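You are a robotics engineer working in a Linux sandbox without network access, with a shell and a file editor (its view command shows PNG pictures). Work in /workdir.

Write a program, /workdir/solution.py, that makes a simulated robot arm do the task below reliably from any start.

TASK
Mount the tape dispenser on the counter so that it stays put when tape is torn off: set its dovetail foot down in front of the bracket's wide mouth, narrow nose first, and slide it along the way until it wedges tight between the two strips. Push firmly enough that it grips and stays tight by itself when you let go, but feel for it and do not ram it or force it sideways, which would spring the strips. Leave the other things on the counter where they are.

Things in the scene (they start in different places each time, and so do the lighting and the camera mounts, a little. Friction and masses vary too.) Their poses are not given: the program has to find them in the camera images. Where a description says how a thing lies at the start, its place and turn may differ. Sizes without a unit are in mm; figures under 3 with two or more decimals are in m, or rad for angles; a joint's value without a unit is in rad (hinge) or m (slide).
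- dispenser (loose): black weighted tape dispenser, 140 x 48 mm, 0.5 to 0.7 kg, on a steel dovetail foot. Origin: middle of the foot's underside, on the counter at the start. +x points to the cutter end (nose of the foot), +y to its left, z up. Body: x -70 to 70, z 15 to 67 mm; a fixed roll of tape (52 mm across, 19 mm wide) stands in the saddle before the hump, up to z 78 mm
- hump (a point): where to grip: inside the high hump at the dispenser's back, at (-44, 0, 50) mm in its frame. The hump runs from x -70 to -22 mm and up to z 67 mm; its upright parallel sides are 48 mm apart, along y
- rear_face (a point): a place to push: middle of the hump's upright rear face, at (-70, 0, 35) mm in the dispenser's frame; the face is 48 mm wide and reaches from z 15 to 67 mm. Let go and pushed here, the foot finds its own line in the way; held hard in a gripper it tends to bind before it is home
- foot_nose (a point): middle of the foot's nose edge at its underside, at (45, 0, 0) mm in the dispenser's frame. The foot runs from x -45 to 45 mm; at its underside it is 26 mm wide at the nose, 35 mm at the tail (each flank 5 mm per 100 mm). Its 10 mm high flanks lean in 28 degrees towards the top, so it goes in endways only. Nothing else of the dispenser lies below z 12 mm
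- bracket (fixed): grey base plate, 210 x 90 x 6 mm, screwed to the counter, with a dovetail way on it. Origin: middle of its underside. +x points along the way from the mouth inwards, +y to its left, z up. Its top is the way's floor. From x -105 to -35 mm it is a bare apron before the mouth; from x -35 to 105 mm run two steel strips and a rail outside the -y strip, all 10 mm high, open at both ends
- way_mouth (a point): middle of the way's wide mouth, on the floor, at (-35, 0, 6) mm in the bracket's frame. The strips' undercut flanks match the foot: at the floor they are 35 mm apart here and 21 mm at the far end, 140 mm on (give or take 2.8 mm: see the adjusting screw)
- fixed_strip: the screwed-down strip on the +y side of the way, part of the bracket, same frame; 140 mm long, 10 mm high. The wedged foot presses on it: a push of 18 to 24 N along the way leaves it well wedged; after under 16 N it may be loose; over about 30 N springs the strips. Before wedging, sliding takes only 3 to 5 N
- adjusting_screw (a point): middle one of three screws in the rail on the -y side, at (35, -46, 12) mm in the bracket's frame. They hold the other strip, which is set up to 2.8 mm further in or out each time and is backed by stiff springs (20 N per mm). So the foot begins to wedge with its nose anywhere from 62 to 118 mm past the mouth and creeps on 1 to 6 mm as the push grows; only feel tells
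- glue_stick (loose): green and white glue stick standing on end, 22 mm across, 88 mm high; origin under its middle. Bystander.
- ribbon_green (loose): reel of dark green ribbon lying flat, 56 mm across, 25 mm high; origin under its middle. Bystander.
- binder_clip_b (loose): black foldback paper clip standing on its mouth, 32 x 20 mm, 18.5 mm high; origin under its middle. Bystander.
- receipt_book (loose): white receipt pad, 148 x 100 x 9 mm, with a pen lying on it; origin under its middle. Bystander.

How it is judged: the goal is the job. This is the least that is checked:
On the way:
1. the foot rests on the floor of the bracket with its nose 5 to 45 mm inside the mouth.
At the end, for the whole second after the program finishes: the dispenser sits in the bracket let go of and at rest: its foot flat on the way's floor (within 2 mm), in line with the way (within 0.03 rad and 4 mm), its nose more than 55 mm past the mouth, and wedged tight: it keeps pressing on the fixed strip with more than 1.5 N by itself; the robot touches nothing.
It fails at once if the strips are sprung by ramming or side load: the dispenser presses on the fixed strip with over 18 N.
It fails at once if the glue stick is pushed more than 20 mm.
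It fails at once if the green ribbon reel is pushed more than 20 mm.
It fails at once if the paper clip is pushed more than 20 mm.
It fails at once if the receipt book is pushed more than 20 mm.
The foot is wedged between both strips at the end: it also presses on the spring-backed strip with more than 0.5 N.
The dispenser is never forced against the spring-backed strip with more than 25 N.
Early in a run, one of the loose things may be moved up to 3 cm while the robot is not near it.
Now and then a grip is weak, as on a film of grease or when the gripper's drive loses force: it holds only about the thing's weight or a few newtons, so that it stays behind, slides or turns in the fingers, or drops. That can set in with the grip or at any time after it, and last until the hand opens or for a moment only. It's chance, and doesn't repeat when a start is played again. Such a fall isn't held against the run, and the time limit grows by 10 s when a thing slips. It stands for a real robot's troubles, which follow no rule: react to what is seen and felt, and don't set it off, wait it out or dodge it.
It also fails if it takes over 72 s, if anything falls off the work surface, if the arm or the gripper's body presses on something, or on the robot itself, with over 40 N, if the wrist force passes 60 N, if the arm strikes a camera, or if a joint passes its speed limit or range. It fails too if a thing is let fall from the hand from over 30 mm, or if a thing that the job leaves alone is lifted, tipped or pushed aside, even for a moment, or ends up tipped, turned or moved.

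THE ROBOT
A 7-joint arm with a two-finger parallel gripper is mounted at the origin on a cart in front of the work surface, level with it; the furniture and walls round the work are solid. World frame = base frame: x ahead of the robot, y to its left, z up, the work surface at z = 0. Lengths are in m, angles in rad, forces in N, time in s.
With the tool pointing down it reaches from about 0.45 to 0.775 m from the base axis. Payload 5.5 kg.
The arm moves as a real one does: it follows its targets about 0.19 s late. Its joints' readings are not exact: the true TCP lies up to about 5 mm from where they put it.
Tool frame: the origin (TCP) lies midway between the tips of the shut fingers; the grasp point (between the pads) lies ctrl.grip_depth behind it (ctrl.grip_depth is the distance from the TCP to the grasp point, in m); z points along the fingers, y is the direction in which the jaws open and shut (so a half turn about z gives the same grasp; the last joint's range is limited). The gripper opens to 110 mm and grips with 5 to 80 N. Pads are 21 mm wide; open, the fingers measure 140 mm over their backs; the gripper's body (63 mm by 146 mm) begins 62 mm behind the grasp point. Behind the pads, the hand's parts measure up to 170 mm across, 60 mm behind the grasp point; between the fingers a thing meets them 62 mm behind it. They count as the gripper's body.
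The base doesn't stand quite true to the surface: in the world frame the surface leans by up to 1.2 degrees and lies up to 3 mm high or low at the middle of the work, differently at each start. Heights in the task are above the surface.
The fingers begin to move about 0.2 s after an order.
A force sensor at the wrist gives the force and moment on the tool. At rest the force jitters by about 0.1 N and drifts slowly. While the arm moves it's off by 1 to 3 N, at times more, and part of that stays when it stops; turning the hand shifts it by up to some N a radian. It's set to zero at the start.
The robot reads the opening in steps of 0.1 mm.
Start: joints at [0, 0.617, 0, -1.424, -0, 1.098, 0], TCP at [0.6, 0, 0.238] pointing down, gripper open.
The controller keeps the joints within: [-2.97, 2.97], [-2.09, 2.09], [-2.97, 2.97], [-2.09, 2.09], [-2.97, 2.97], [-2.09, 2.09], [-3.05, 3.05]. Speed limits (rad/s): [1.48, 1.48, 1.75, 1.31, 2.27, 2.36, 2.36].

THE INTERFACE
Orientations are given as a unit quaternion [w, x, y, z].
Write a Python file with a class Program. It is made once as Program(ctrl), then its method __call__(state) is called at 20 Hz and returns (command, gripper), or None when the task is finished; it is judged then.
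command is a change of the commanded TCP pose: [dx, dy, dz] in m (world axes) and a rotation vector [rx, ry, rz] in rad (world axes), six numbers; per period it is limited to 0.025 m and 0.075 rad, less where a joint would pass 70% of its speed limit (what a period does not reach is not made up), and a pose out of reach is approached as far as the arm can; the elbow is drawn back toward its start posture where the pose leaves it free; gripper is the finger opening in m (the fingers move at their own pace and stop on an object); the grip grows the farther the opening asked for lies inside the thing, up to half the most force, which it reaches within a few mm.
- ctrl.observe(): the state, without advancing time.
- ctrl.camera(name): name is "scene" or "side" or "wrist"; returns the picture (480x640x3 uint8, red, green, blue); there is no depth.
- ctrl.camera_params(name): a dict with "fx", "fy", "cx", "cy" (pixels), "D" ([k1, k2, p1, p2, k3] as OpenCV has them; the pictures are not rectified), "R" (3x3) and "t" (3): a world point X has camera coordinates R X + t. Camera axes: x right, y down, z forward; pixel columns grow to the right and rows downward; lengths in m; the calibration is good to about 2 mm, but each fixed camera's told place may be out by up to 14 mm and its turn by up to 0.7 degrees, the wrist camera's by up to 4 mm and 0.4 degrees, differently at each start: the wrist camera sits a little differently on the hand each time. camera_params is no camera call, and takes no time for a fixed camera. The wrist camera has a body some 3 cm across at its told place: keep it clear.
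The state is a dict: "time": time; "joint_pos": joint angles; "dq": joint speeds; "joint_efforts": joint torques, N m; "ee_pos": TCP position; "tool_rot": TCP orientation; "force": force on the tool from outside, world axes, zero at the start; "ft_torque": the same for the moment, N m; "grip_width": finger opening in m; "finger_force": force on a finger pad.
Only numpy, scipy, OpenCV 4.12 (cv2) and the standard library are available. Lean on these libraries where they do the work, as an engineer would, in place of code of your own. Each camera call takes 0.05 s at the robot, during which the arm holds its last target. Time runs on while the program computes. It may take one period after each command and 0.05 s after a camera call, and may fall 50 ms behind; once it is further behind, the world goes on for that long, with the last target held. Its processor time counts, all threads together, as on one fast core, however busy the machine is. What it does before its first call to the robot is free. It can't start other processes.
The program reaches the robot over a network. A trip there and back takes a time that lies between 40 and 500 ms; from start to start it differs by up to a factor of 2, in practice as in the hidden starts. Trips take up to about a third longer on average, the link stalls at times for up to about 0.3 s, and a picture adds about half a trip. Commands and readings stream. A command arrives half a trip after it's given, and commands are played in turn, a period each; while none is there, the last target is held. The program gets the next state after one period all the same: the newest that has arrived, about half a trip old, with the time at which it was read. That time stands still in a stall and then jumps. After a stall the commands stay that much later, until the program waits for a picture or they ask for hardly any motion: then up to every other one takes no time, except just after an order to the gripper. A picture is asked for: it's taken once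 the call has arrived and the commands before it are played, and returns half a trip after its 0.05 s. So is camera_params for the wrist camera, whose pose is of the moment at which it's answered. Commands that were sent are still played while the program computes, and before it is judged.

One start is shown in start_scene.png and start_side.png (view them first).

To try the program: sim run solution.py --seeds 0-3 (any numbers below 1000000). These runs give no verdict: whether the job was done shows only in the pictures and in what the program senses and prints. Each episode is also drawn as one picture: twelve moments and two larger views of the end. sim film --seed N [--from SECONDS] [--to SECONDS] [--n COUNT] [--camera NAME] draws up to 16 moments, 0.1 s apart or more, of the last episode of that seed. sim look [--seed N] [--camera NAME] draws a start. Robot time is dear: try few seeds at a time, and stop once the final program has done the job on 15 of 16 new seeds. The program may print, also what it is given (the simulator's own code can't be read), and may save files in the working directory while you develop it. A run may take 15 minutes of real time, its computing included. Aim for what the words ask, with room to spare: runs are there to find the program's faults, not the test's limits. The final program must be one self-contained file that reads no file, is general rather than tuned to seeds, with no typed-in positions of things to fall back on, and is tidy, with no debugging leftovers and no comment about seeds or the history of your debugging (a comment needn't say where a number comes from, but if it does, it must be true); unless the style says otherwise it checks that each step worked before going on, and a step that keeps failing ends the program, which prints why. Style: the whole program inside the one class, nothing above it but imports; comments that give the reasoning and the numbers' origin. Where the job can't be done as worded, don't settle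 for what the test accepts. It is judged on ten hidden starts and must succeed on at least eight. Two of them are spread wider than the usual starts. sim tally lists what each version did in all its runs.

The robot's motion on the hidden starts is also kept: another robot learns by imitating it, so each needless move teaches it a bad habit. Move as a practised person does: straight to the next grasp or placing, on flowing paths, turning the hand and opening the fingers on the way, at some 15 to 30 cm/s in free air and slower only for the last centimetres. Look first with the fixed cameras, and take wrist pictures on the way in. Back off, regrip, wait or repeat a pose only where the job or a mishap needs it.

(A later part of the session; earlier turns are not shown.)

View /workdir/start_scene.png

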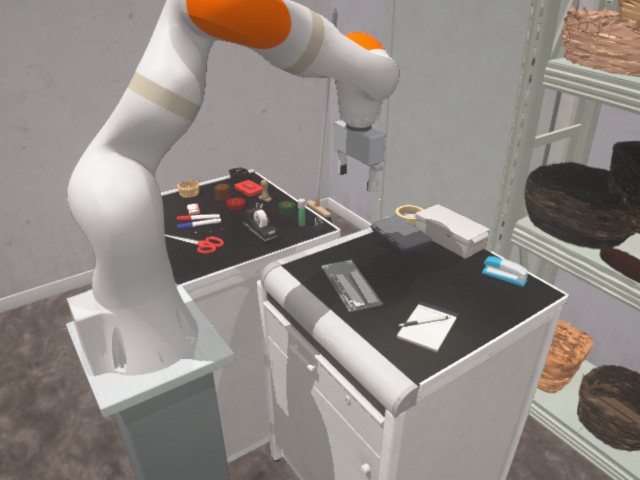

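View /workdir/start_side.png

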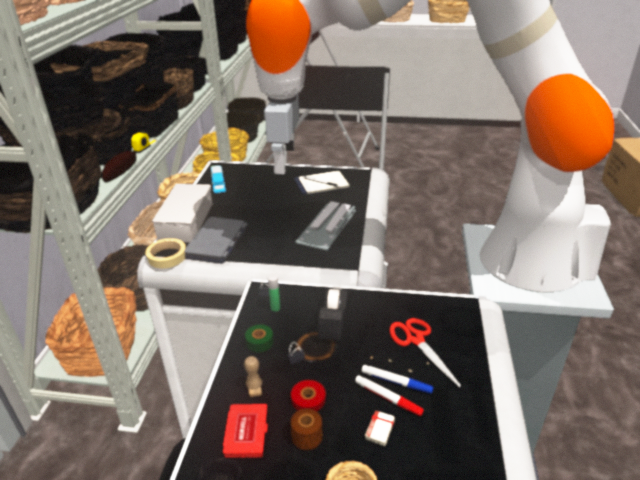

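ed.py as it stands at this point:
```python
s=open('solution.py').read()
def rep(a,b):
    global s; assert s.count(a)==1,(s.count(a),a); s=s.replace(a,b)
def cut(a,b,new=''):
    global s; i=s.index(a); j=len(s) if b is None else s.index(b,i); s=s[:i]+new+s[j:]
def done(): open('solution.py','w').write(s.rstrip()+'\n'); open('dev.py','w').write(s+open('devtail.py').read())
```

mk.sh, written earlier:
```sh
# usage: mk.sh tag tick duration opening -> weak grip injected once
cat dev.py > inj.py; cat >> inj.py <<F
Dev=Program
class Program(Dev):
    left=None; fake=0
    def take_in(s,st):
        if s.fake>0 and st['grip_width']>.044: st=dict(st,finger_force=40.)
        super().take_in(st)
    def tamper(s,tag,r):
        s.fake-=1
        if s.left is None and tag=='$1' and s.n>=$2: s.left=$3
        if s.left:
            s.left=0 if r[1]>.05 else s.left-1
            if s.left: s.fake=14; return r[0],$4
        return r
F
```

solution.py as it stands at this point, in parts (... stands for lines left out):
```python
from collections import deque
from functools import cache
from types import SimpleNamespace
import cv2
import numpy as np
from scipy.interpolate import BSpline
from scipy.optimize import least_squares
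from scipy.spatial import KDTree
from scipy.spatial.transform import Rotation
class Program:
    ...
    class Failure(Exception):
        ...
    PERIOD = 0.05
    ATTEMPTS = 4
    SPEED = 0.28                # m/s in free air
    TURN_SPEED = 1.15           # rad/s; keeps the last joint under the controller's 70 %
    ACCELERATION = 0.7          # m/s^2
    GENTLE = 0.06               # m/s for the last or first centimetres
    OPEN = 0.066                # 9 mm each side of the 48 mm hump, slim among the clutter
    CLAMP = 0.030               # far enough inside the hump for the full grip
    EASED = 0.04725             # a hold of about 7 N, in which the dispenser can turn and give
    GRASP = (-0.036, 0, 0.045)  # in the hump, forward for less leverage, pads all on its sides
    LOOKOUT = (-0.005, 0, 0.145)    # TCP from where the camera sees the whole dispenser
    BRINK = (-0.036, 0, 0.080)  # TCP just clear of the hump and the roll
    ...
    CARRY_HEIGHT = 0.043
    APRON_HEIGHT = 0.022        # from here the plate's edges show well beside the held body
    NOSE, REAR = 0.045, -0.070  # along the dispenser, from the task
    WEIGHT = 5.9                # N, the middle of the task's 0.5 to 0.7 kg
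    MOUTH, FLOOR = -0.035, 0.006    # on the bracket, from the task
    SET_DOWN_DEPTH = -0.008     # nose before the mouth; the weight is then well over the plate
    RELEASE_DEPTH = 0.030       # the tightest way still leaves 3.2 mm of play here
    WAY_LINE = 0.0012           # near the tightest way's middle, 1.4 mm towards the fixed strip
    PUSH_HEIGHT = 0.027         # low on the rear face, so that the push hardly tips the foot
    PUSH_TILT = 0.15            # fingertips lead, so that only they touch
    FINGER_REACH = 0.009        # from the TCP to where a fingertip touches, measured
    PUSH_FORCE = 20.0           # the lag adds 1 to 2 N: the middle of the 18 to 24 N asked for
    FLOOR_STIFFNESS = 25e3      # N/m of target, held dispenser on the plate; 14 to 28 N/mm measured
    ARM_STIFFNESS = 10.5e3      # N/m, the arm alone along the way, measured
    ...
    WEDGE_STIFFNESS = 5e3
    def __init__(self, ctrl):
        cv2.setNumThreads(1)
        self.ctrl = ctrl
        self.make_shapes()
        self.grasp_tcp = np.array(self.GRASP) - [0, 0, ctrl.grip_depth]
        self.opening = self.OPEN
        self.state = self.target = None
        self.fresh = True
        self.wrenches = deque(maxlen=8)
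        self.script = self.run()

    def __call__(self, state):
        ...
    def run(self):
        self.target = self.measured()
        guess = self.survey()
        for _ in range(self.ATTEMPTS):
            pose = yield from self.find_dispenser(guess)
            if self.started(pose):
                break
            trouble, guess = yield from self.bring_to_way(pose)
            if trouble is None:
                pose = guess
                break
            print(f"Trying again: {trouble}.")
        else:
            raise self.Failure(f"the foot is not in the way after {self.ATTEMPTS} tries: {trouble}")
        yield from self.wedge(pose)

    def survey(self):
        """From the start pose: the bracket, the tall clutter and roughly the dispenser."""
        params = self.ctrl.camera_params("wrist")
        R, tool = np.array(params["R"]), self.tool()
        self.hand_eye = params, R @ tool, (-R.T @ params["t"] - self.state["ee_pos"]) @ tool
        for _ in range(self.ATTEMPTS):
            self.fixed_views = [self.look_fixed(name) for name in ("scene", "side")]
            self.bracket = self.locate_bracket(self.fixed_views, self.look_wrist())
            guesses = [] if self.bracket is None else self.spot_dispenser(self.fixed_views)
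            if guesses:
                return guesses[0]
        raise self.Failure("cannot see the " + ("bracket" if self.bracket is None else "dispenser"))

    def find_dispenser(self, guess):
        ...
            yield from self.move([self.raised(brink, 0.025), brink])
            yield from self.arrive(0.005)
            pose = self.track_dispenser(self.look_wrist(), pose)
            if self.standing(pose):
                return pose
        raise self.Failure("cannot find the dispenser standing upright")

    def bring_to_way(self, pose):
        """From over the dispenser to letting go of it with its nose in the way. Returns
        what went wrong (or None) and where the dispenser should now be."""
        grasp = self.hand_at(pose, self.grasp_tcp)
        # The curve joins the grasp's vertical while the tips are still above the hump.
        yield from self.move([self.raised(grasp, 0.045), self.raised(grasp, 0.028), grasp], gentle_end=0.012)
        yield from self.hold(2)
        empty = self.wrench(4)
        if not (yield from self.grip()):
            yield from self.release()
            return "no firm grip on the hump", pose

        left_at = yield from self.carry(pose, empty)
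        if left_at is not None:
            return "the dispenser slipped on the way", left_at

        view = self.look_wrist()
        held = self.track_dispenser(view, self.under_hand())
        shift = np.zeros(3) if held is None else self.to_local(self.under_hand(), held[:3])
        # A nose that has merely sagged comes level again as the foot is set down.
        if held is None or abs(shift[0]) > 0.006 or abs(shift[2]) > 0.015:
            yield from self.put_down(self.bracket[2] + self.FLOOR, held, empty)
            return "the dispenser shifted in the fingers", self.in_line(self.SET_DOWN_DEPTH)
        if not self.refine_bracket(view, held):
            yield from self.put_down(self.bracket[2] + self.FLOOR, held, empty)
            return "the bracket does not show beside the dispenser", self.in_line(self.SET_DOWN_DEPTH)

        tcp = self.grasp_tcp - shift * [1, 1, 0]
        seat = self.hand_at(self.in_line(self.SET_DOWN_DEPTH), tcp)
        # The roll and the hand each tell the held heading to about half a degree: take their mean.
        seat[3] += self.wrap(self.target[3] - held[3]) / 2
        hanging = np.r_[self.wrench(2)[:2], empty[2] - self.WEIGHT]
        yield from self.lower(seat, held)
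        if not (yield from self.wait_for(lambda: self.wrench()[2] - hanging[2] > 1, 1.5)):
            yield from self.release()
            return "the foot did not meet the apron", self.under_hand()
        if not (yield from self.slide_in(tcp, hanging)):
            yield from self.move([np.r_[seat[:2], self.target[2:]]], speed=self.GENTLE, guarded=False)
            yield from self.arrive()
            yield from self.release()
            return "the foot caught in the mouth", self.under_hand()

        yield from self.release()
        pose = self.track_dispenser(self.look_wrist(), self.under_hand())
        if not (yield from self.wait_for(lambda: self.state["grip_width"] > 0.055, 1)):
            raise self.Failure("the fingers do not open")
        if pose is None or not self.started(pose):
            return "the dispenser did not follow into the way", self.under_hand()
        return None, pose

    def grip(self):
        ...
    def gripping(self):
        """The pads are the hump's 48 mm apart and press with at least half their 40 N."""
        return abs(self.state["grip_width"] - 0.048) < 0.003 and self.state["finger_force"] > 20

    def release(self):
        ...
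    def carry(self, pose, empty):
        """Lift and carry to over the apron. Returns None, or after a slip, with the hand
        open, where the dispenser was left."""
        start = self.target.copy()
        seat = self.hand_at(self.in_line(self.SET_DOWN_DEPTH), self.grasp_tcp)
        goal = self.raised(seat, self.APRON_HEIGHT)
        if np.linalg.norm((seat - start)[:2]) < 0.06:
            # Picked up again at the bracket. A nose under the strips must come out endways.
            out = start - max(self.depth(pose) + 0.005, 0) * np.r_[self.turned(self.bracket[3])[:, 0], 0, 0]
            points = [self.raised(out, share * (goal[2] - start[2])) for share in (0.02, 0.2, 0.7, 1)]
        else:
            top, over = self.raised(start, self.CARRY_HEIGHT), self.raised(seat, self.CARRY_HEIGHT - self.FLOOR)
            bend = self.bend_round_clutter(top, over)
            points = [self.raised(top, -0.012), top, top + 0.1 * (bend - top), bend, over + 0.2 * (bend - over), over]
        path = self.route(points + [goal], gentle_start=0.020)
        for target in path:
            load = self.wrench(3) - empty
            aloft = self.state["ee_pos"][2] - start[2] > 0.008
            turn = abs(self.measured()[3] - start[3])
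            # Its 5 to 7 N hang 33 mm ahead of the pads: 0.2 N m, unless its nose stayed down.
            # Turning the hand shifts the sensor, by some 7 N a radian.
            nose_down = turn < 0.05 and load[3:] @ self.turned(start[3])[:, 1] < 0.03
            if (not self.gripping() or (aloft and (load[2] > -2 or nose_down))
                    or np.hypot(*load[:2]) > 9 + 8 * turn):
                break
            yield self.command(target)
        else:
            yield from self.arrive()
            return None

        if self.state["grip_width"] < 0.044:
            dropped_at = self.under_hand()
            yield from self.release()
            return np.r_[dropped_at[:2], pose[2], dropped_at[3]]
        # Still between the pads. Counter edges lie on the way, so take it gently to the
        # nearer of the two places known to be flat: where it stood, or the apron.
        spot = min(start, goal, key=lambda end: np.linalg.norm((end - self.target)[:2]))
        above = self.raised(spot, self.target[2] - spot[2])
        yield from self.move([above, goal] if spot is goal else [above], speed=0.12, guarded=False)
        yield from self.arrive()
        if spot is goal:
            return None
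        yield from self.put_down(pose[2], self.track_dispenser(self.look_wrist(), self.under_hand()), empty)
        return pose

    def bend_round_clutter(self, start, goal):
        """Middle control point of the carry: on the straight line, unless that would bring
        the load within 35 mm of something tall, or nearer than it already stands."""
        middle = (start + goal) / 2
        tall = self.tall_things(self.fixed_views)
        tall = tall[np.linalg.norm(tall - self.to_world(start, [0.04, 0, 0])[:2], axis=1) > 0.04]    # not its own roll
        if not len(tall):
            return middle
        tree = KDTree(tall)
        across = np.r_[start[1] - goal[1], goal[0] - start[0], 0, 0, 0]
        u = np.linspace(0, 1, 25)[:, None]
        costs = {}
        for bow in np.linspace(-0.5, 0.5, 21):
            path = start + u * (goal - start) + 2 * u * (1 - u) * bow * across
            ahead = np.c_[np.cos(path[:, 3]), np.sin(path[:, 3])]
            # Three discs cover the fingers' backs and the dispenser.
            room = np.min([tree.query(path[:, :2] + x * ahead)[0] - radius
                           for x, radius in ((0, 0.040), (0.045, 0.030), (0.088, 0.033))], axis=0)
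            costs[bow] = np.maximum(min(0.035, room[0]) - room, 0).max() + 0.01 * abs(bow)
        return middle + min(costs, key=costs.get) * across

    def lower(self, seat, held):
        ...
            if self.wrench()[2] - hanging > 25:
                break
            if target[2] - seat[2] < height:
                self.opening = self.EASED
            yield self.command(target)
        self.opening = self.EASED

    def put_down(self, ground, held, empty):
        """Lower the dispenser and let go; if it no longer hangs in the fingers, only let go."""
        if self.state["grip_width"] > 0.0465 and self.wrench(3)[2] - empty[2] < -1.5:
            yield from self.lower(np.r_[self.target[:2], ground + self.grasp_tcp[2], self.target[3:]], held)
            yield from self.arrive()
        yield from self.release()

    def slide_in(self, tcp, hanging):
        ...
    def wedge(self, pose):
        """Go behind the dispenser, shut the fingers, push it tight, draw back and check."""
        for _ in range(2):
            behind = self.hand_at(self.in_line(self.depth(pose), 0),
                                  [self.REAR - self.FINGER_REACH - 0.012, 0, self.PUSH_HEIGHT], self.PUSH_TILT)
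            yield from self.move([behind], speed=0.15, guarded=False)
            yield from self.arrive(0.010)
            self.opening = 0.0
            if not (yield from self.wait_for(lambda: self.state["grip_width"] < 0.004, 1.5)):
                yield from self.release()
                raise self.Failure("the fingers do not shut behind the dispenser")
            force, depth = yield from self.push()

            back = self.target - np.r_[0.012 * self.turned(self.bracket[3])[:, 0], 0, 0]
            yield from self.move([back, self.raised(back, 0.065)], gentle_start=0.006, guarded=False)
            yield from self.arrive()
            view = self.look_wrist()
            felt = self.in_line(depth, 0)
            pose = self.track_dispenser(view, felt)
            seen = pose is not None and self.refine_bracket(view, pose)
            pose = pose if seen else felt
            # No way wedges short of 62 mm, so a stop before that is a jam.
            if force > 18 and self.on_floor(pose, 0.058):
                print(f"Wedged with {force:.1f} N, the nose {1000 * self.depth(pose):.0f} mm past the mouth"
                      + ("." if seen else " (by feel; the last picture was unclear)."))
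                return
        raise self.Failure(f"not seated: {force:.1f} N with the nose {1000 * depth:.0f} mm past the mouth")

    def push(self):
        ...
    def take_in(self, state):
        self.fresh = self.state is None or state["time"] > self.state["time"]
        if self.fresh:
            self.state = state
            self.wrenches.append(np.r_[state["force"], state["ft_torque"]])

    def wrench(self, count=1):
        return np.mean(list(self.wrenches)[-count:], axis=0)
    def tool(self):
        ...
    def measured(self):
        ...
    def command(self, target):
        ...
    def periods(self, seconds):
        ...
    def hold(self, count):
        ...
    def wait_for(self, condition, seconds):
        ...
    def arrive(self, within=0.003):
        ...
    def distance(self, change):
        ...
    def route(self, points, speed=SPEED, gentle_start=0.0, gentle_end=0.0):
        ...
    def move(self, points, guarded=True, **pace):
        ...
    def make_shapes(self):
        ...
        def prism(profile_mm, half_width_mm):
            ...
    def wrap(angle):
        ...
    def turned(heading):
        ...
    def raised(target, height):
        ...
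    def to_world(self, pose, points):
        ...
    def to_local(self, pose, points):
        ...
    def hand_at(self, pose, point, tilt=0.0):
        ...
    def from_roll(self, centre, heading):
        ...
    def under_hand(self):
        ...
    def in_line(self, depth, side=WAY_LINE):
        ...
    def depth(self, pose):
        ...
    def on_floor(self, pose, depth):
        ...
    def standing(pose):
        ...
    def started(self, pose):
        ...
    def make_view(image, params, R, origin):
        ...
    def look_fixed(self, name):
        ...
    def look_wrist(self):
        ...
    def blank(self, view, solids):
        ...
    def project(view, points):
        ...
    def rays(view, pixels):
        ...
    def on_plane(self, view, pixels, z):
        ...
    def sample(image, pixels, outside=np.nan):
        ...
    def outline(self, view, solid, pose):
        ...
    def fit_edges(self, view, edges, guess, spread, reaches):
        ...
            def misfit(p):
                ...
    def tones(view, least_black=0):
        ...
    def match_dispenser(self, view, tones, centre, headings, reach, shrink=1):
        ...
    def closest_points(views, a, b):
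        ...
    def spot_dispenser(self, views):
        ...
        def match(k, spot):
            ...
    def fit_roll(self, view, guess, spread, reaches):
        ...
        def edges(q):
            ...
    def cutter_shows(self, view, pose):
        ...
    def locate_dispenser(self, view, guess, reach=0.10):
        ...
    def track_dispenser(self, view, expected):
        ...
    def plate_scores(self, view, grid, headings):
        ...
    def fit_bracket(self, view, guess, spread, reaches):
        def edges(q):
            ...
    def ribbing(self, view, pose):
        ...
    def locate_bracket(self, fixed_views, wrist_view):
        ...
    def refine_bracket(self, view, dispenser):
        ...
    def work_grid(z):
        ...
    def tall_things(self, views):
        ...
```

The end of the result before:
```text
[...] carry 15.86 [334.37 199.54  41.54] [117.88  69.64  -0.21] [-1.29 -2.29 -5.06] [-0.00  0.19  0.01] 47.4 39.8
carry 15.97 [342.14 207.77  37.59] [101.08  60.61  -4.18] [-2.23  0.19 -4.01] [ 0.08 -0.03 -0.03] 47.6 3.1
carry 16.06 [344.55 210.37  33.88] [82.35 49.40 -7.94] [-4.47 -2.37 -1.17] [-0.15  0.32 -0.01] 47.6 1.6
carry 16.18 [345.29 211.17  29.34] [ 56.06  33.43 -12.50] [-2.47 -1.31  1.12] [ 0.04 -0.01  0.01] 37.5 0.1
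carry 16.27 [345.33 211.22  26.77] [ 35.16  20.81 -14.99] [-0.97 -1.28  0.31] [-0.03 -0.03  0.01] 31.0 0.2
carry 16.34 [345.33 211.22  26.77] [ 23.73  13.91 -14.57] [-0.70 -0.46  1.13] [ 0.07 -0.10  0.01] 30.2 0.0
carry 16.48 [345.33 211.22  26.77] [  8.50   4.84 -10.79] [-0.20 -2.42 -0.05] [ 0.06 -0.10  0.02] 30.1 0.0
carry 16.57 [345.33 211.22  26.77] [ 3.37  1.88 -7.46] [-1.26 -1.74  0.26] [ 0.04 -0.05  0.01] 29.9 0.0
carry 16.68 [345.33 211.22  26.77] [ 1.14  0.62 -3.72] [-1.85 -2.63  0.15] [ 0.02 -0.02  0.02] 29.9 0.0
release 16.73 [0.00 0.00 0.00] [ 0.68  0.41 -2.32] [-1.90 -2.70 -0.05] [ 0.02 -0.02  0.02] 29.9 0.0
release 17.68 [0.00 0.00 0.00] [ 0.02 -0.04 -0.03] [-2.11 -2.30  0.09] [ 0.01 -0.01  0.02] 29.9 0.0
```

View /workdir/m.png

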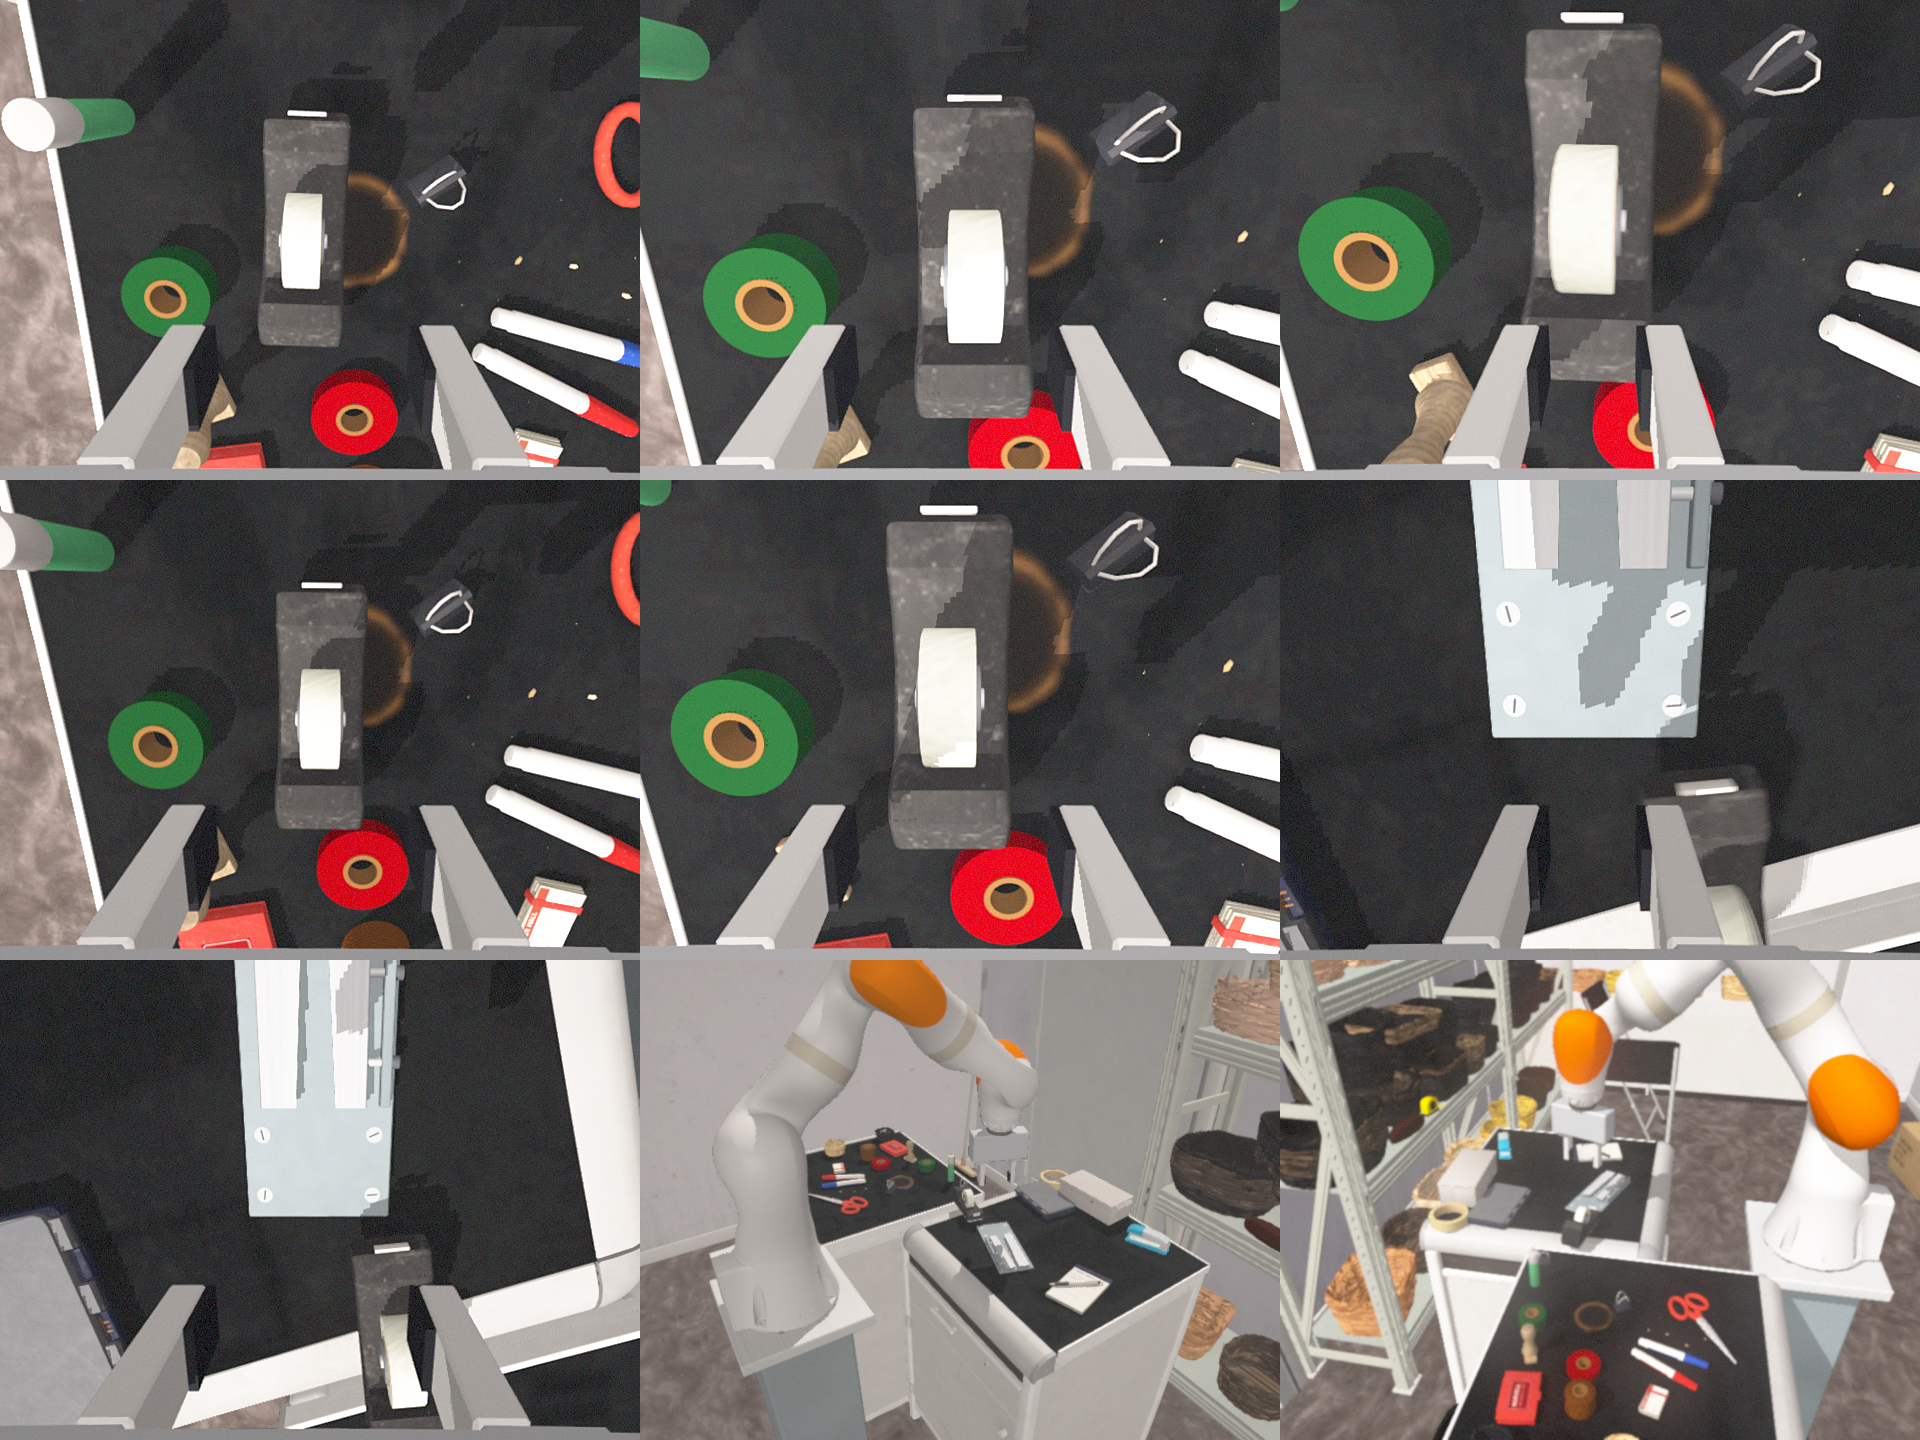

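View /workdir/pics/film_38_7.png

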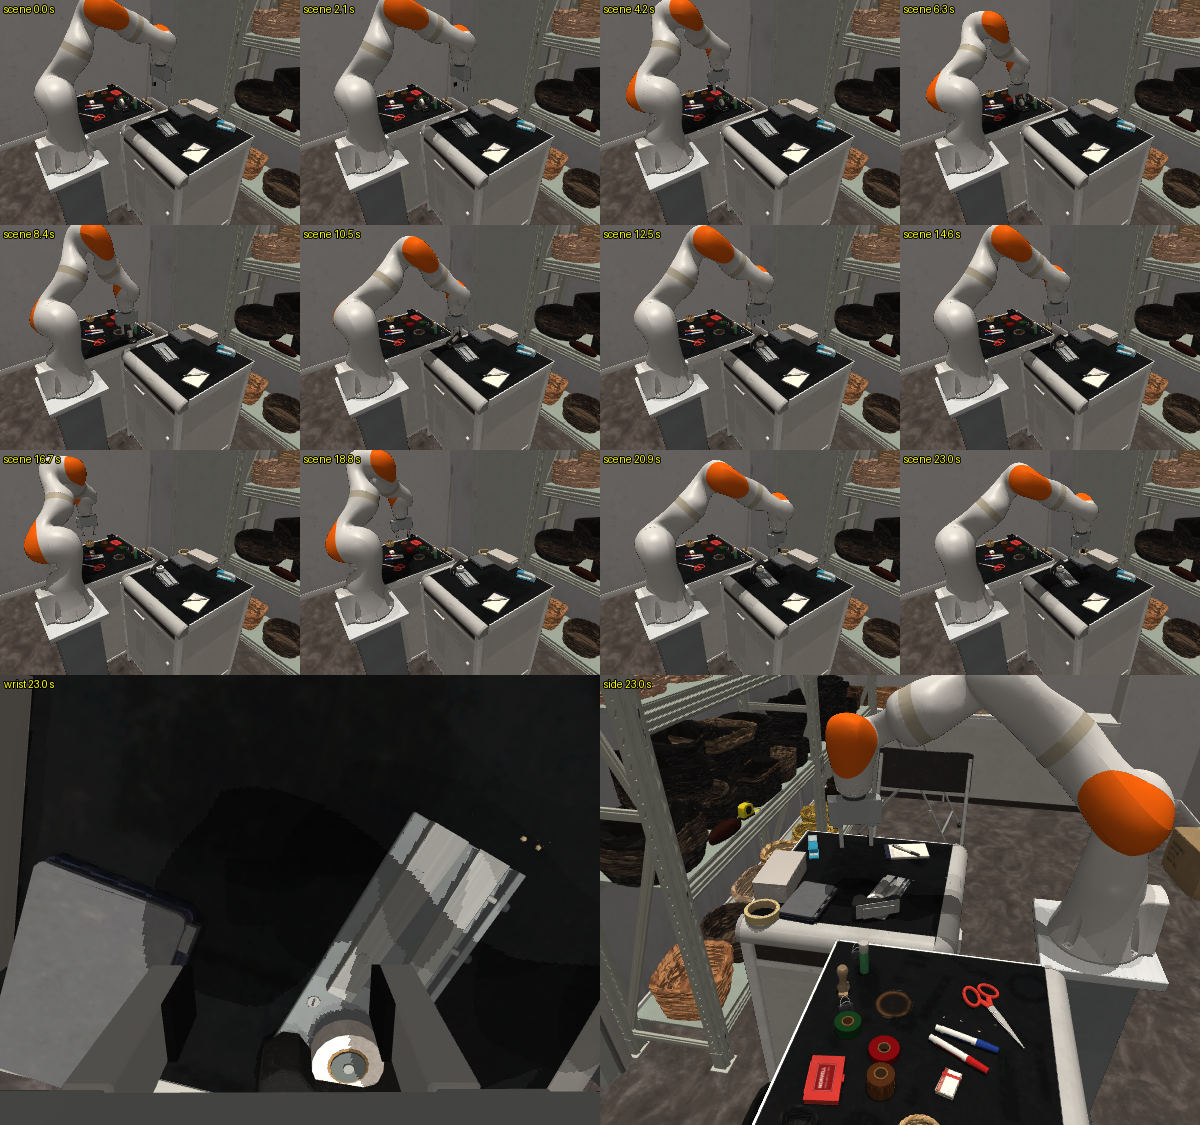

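```bash
cd /workdir; python3 - <<'E'
from ed import *
import ed
cut('''        if self.state["grip_width"] < 0.044:
            dropped_at''',"    def bend_round","""        # Counter edges lie on the way, so what is still between the pads goes gently to the
        # nearer of the two places known to be flat: where it stood, or the apron.
        spot = min(start, goal, key=lambda end: np.linalg.norm((end - self.target)[:2]))
        points = [self.raised(spot, self.target[2] - spot[2])]
        if self.distance(points[0] - self.target) > 0.02:       # a little higher: the nose may hang low
            points = [self.raised(point, 0.020) for point in (self.target, points[0])]
        for target in self.route(points, speed=0.12):
            if self.state["grip_width"] < 0.044:
                break
            yield self.command(target)
        yield from self.arrive()
        yield from self.put_down(pose[2] if spot is start else self.bracket[2] + self.FLOOR, empty)
        return False

""")
rep("""            yield from self.arrive()
            return None
""","""            yield from self.arrive()
            return True
""")
rep('''Lift and carry to over the apron. Returns None, or after a slip, with the hand
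        open, where the dispenser was left."""''','''Lift and carry to over the apron. After a slip, let go safely and return False."""''')
cut("        left_at = ","        view = self.look_wrist()\n        held",'''        if not (yield from self.carry(pose, empty)):
            return "the dispenser slipped on the way", self.last_held

''')
ed.s=ed.s.replace('", self.in_line(self.SET_DOWN_DEPTH)','", self.last_held').replace("self.FLOOR, held, empty)","self.FLOOR, empty)")
rep("def put_down(self, ground, held, empty):","def put_down(self, ground, empty):")
rep("            yield from self.lower(np.r_[self.target[:2]","            held = self.track_dispenser(self.look_wrist(), self.under_hand())\n            yield from self.lower(np.r_[self.target[:2]")
rep("self.state = self.target = None","self.state = self.target = self.last_held = None")
rep('''state["ft_torque"]])
''','''state["ft_torque"]])
            if self.opening < self.OPEN and state["grip_width"] > 0.044:
                self.last_held = self.under_hand() * [1, 1, 0, 1]       # where to look if it drops
''')
rep('''press with at least half their 40 N."""''','''press with most of their 40 N."""'''); rep('"finger_force"] > 20','"finger_force"] > 30')
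cut("        guess = self.survey()","    def survey","""        pose = yield from self.find_dispenser(self.survey())
        for attempt in range(1, self.ATTEMPTS + 1):
            trouble, pose = yield from self.bring_to_way(pose)
            if trouble is None:
                break
            if attempt == self.ATTEMPTS:
                raise self.Failure(f"the foot is not in the way after {attempt} tries: {trouble}")
            print(f"Trying again: {trouble}.")
            pose = yield from self.find_again(pose)
            if self.started(pose):
                break
        yield from self.wedge(pose)

""")
rep("    def bring_to_way",'''    def find_again(self, guess):
        """After a mishap: stay put if the dispenser still stands between the open fingers."""
        pose = self.track_dispenser(self.look_wrist(), guess)
        if self.standing(pose):
            ahead, side, _ = self.to_local(self.under_hand(), pose[:3])
            if abs(ahead) < 0.045 and abs(side) < 0.008 and abs(self.wrap(pose[3] - self.target[3])) < 0.1:
                return pose
            guess = pose
        return (yield from self.find_dispenser(guess))

    def bring_to_way''')
rep("        yield from self.move([self.raised(grasp, 0.045), self.raised(grasp, 0.028), grasp], gentle_end=0.012)","        height = self.target[2] - grasp[2]\n        yield from self.move([self.raised(grasp, share * height) for share in (0.95, 0.6, 0)], gentle_end=0.012)")
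rep("# The roll and the hand each tell the held heading to about half a degree: take their mean.","# The full grip may hold it 2 degrees askew, about half of which goes once it is eased.")
rep("            yield from self.move([behind], speed=0.15, guarded=False)","            height = self.target[2] - behind[2]\n            yield from self.move([self.raised(behind, 0.8 * height), behind], speed=0.15, guarded=False)")
done()
E
sh mk.sh carry 34 6 0.0475; sim run inj.py --seeds 11; sh mk.sh carry 27 3 0.0474; sim run inj.py --seeds 7;  sh mk.sh slide_in 1 999 0.048; sim run inj.py --seeds 36
```

```text
seed 11: ran (31.24 s, 1.55 s of it while the program computed)
  peaks (forces smoothed over 0.04 s; joint_speed as a share of its limit): {'wrist_N': 21.83, 'joint_speed': 0.62}
  printed:
    guess [ 0.5004  0.3415 -0.     -1.5708] found [ 0.5071  0.343  -0.0076 -1.6078] B [ 0.5425 -0.1078 -0.0087 -1.906 ]
    guess [ 0.5071  0.343  -0.0076 -1.6078] found [ 0.4993  0.3686 -0.0092 -1.6098] B [ 0.5425 -0.1078 -0.0087 -1.906 ]
    track (array([-25.2,  -8.8,  -1.7]), -0.002, array([-435.6, -197.6,   -0.5]))
    Trying again: the dispenser slipped on the way.
    guess [ 0.5591  0.0513  0.     -1.8484] found None B [ 0.5425 -0.1078 -0.0087 -1.906 ]
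    track None
    guess [ 0.5591  0.0513  0.     -1.8484] found [ 0.5584  0.0878 -0.0043 -1.8515] B [ 0.5425 -0.1078 -0.0087 -1.906 ]
    track (array([ 1.5,  1.6, -1.7]), -0.002, array([-188.5,  -47.7,    2.7]))
    track (array([ 0.3, -1.5, -1.9]), 0.009, array([-87.7,  -0.5,  26. ]))
    refine True [2.1 3.9 2.2 1. ] D in B [-83.3  -1.   23.8] 0.008
    track (array([-1.8, -1.5,  0.3]), -0.016, array([-52.2,   1.1,   6.8]))
    track (array([-2.3,  0.6,  1.6]), -0.002, array([-10.4,   0.6,   7.6]))
    refine True [ 0.   0.3 -0.2 -0.3] D in B [-10.1   0.7   7.8] -0.002
    Wedged with 21.9 N, the nose 70 mm past the mouth.
    397388 find_dispenser@0.0 bring_to_way@5.6 grip@7.0 carry@7.5 release@10.3 find_dispenser@10.6 bring_to_way@14.0 grip@15.0 carry@15.5 lower@17.6 bring_to_way@18.5 slide_in@18.9 release@21.1 wedge@21.4 push@23.2 wedge@28.5 end@29.5
    push: drift [-0.2 -0.2  0.6] Kenv 2.5 max [21.8  2.4  1.4] end [-21.8  -0.5  -0.2] 12mm before [-4.6 -0.8  0.7]
    slide F [-8.1 -1.1 -0.1] [ 0.2  0.  15.7] pad 7.3
seed 11 drawn, picture: /workdir/pics/film_41_11.png
1 run
seed 7: ran (22.99 s, 0.99 s of it while the program computed)
  peaks (forces smoothed over 0.04 s; joint_speed as a share of its limit): {'wrist_N': 21.06, 'joint_speed': 0.62}
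  printed:
    guess [ 0.4853  0.3188  0.     -1.5708] found [ 0.4868  0.3174  0.0038 -1.6295] B [ 0.5857 -0.0671 -0.0023 -1.7631]
    track (array([2.6, 0.8, 0.4]), 0.01, array([-356. , -169.5,    6.6]))
    bow [-0.1185 -0.0486]
    track (array([  1.3,   0.9, -10. ]), -0.011, array([-86.7,   1.9,  17.8]))
    refine True [ 0.8 -2.9  1.  -3.7] D in B [-89.3   0.2  16.9] -0.007
    track (array([-4. ,  0.1,  0.1]), -0.009, array([-55.3,   0.6,   6.3]))
    track (array([0.6, 0.6, 0.7]), 0.003, array([-6.9,  0.6,  6.7]))
    refine True [-0.2  0.7  0.3  0.2] D in B [-6.3  0.8  6.3] 0.003
    Wedged with 21.5 N, the nose 74 mm past the mouth.
    417530 find_dispenser@0.0 bring_to_way@5.0 grip@6.0 carry@6.5 lower@9.4 slide_in@10.5 release@13.0 wedge@13.3 push@15.1 wedge@20.3 end@21.3
    push: drift [-0.4  0.   0.4] Kenv 2.8 max [21.4  2.4  2. ] end [-21.4  -0.3  -0.4] 12mm before [-3.6 -0.1 -1.1]
    slide F [-7.5 -2.8  0. ] [ 0.   0.2 14.7] pad 6.6
seed 7 drawn, picture: /workdir/pics/film_42_7.png
1 run
seed 36: ran (35.06 s, 1.33 s of it while the program computed)
  peaks (forces smoothed over 0.04 s; joint_speed as a share of its limit): {'wrist_N': 21.48, 'joint_speed': 0.62}
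  printed:
    guess [ 0.4158  0.2773  0.     -1.5708] found [ 0.4133  0.2643 -0.0002 -1.4045] B [ 0.5617 -0.172  -0.006  -1.6414]
    guess [ 0.4133  0.2643 -0.0002 -1.4045] found [ 0.4146  0.2432 -0.0001 -1.4024] B [ 0.5617 -0.172  -0.006  -1.6414]
    track (array([21. , -2.2,  0.1]), 0.002, array([-403.8, -176. ,    6. ]))
    track (array([-0.4, -1.4, -1.7]), 0.005, array([-88.4,  -0.4,  26.1]))
    refine True [-3.5 -0.3  2.8  0.4] D in B [-89.    3.   23.3] 0.004
    guess [ 0.5642 -0.1231  0.0029 -1.6433] found [ 0.5663 -0.084   0.0028 -1.6663] B [ 0.5582 -0.1723 -0.0033 -1.641 ]
    track (array([-39.2,  -0.8,  -0.1]), -0.023, array([-88.7,   1.9,   6.1]))
    Trying again: the dispenser did not follow into the way.
    guess [ 0.5642 -0.1231  0.0029 -1.6433] found [ 0.5663 -0.084   0.0027 -1.6676] B [ 0.5582 -0.1723 -0.0033 -1.641 ]
    track (array([-39.2,  -0.7,  -0.1]), -0.024, array([-88.7,   1.9,   6. ]))
    track (array([  1.7,  -1.8, -11.5]), -0.015, array([-86.3,  -0.8,  16.3]))
    refine True [-0.2  0.   0.   0.1] D in B [-86.3  -0.6  16.3] -0.015
    track (array([-4. , -0.9,  0.1]), -0.02, array([-55.7,   2.3,   6.4]))
    track (array([2.1, 1.1, 2.2]), 0.001, array([11.6,  1.1,  8.2]))
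    refine True [ 0.3 -0.4 -0.1  0.2] D in B [11.2  0.7  8.3] 0.0
    Wedged with 21.6 N, the nose 91 mm past the mouth.
    409337 find_dispenser@0.0 bring_to_way@5.5 grip@7.1 carry@7.7 lower@10.5 bring_to_way@11.7 slide_in@11.9 release@14.4 bring_to_way@14.7 grip@16.4 carry@17.0 lower@17.9 slide_in@19.1 release@21.4 wedge@21.7 push@23.9 wedge@32.1 end@33.2
    push: drift [-0.4  0.3  0.6] Kenv 5.2 max [21.6  2.   2.8] end [-21.   -0.8   1.2] 12mm before [-5.1 -0.4  0.2]
    slide F [-9.2 -3.5  0. ] [ 1.2  0.7 16.7] pad 7.1
seed 36 drawn, picture: /workdir/pics/film_43_36.png
1 run
```

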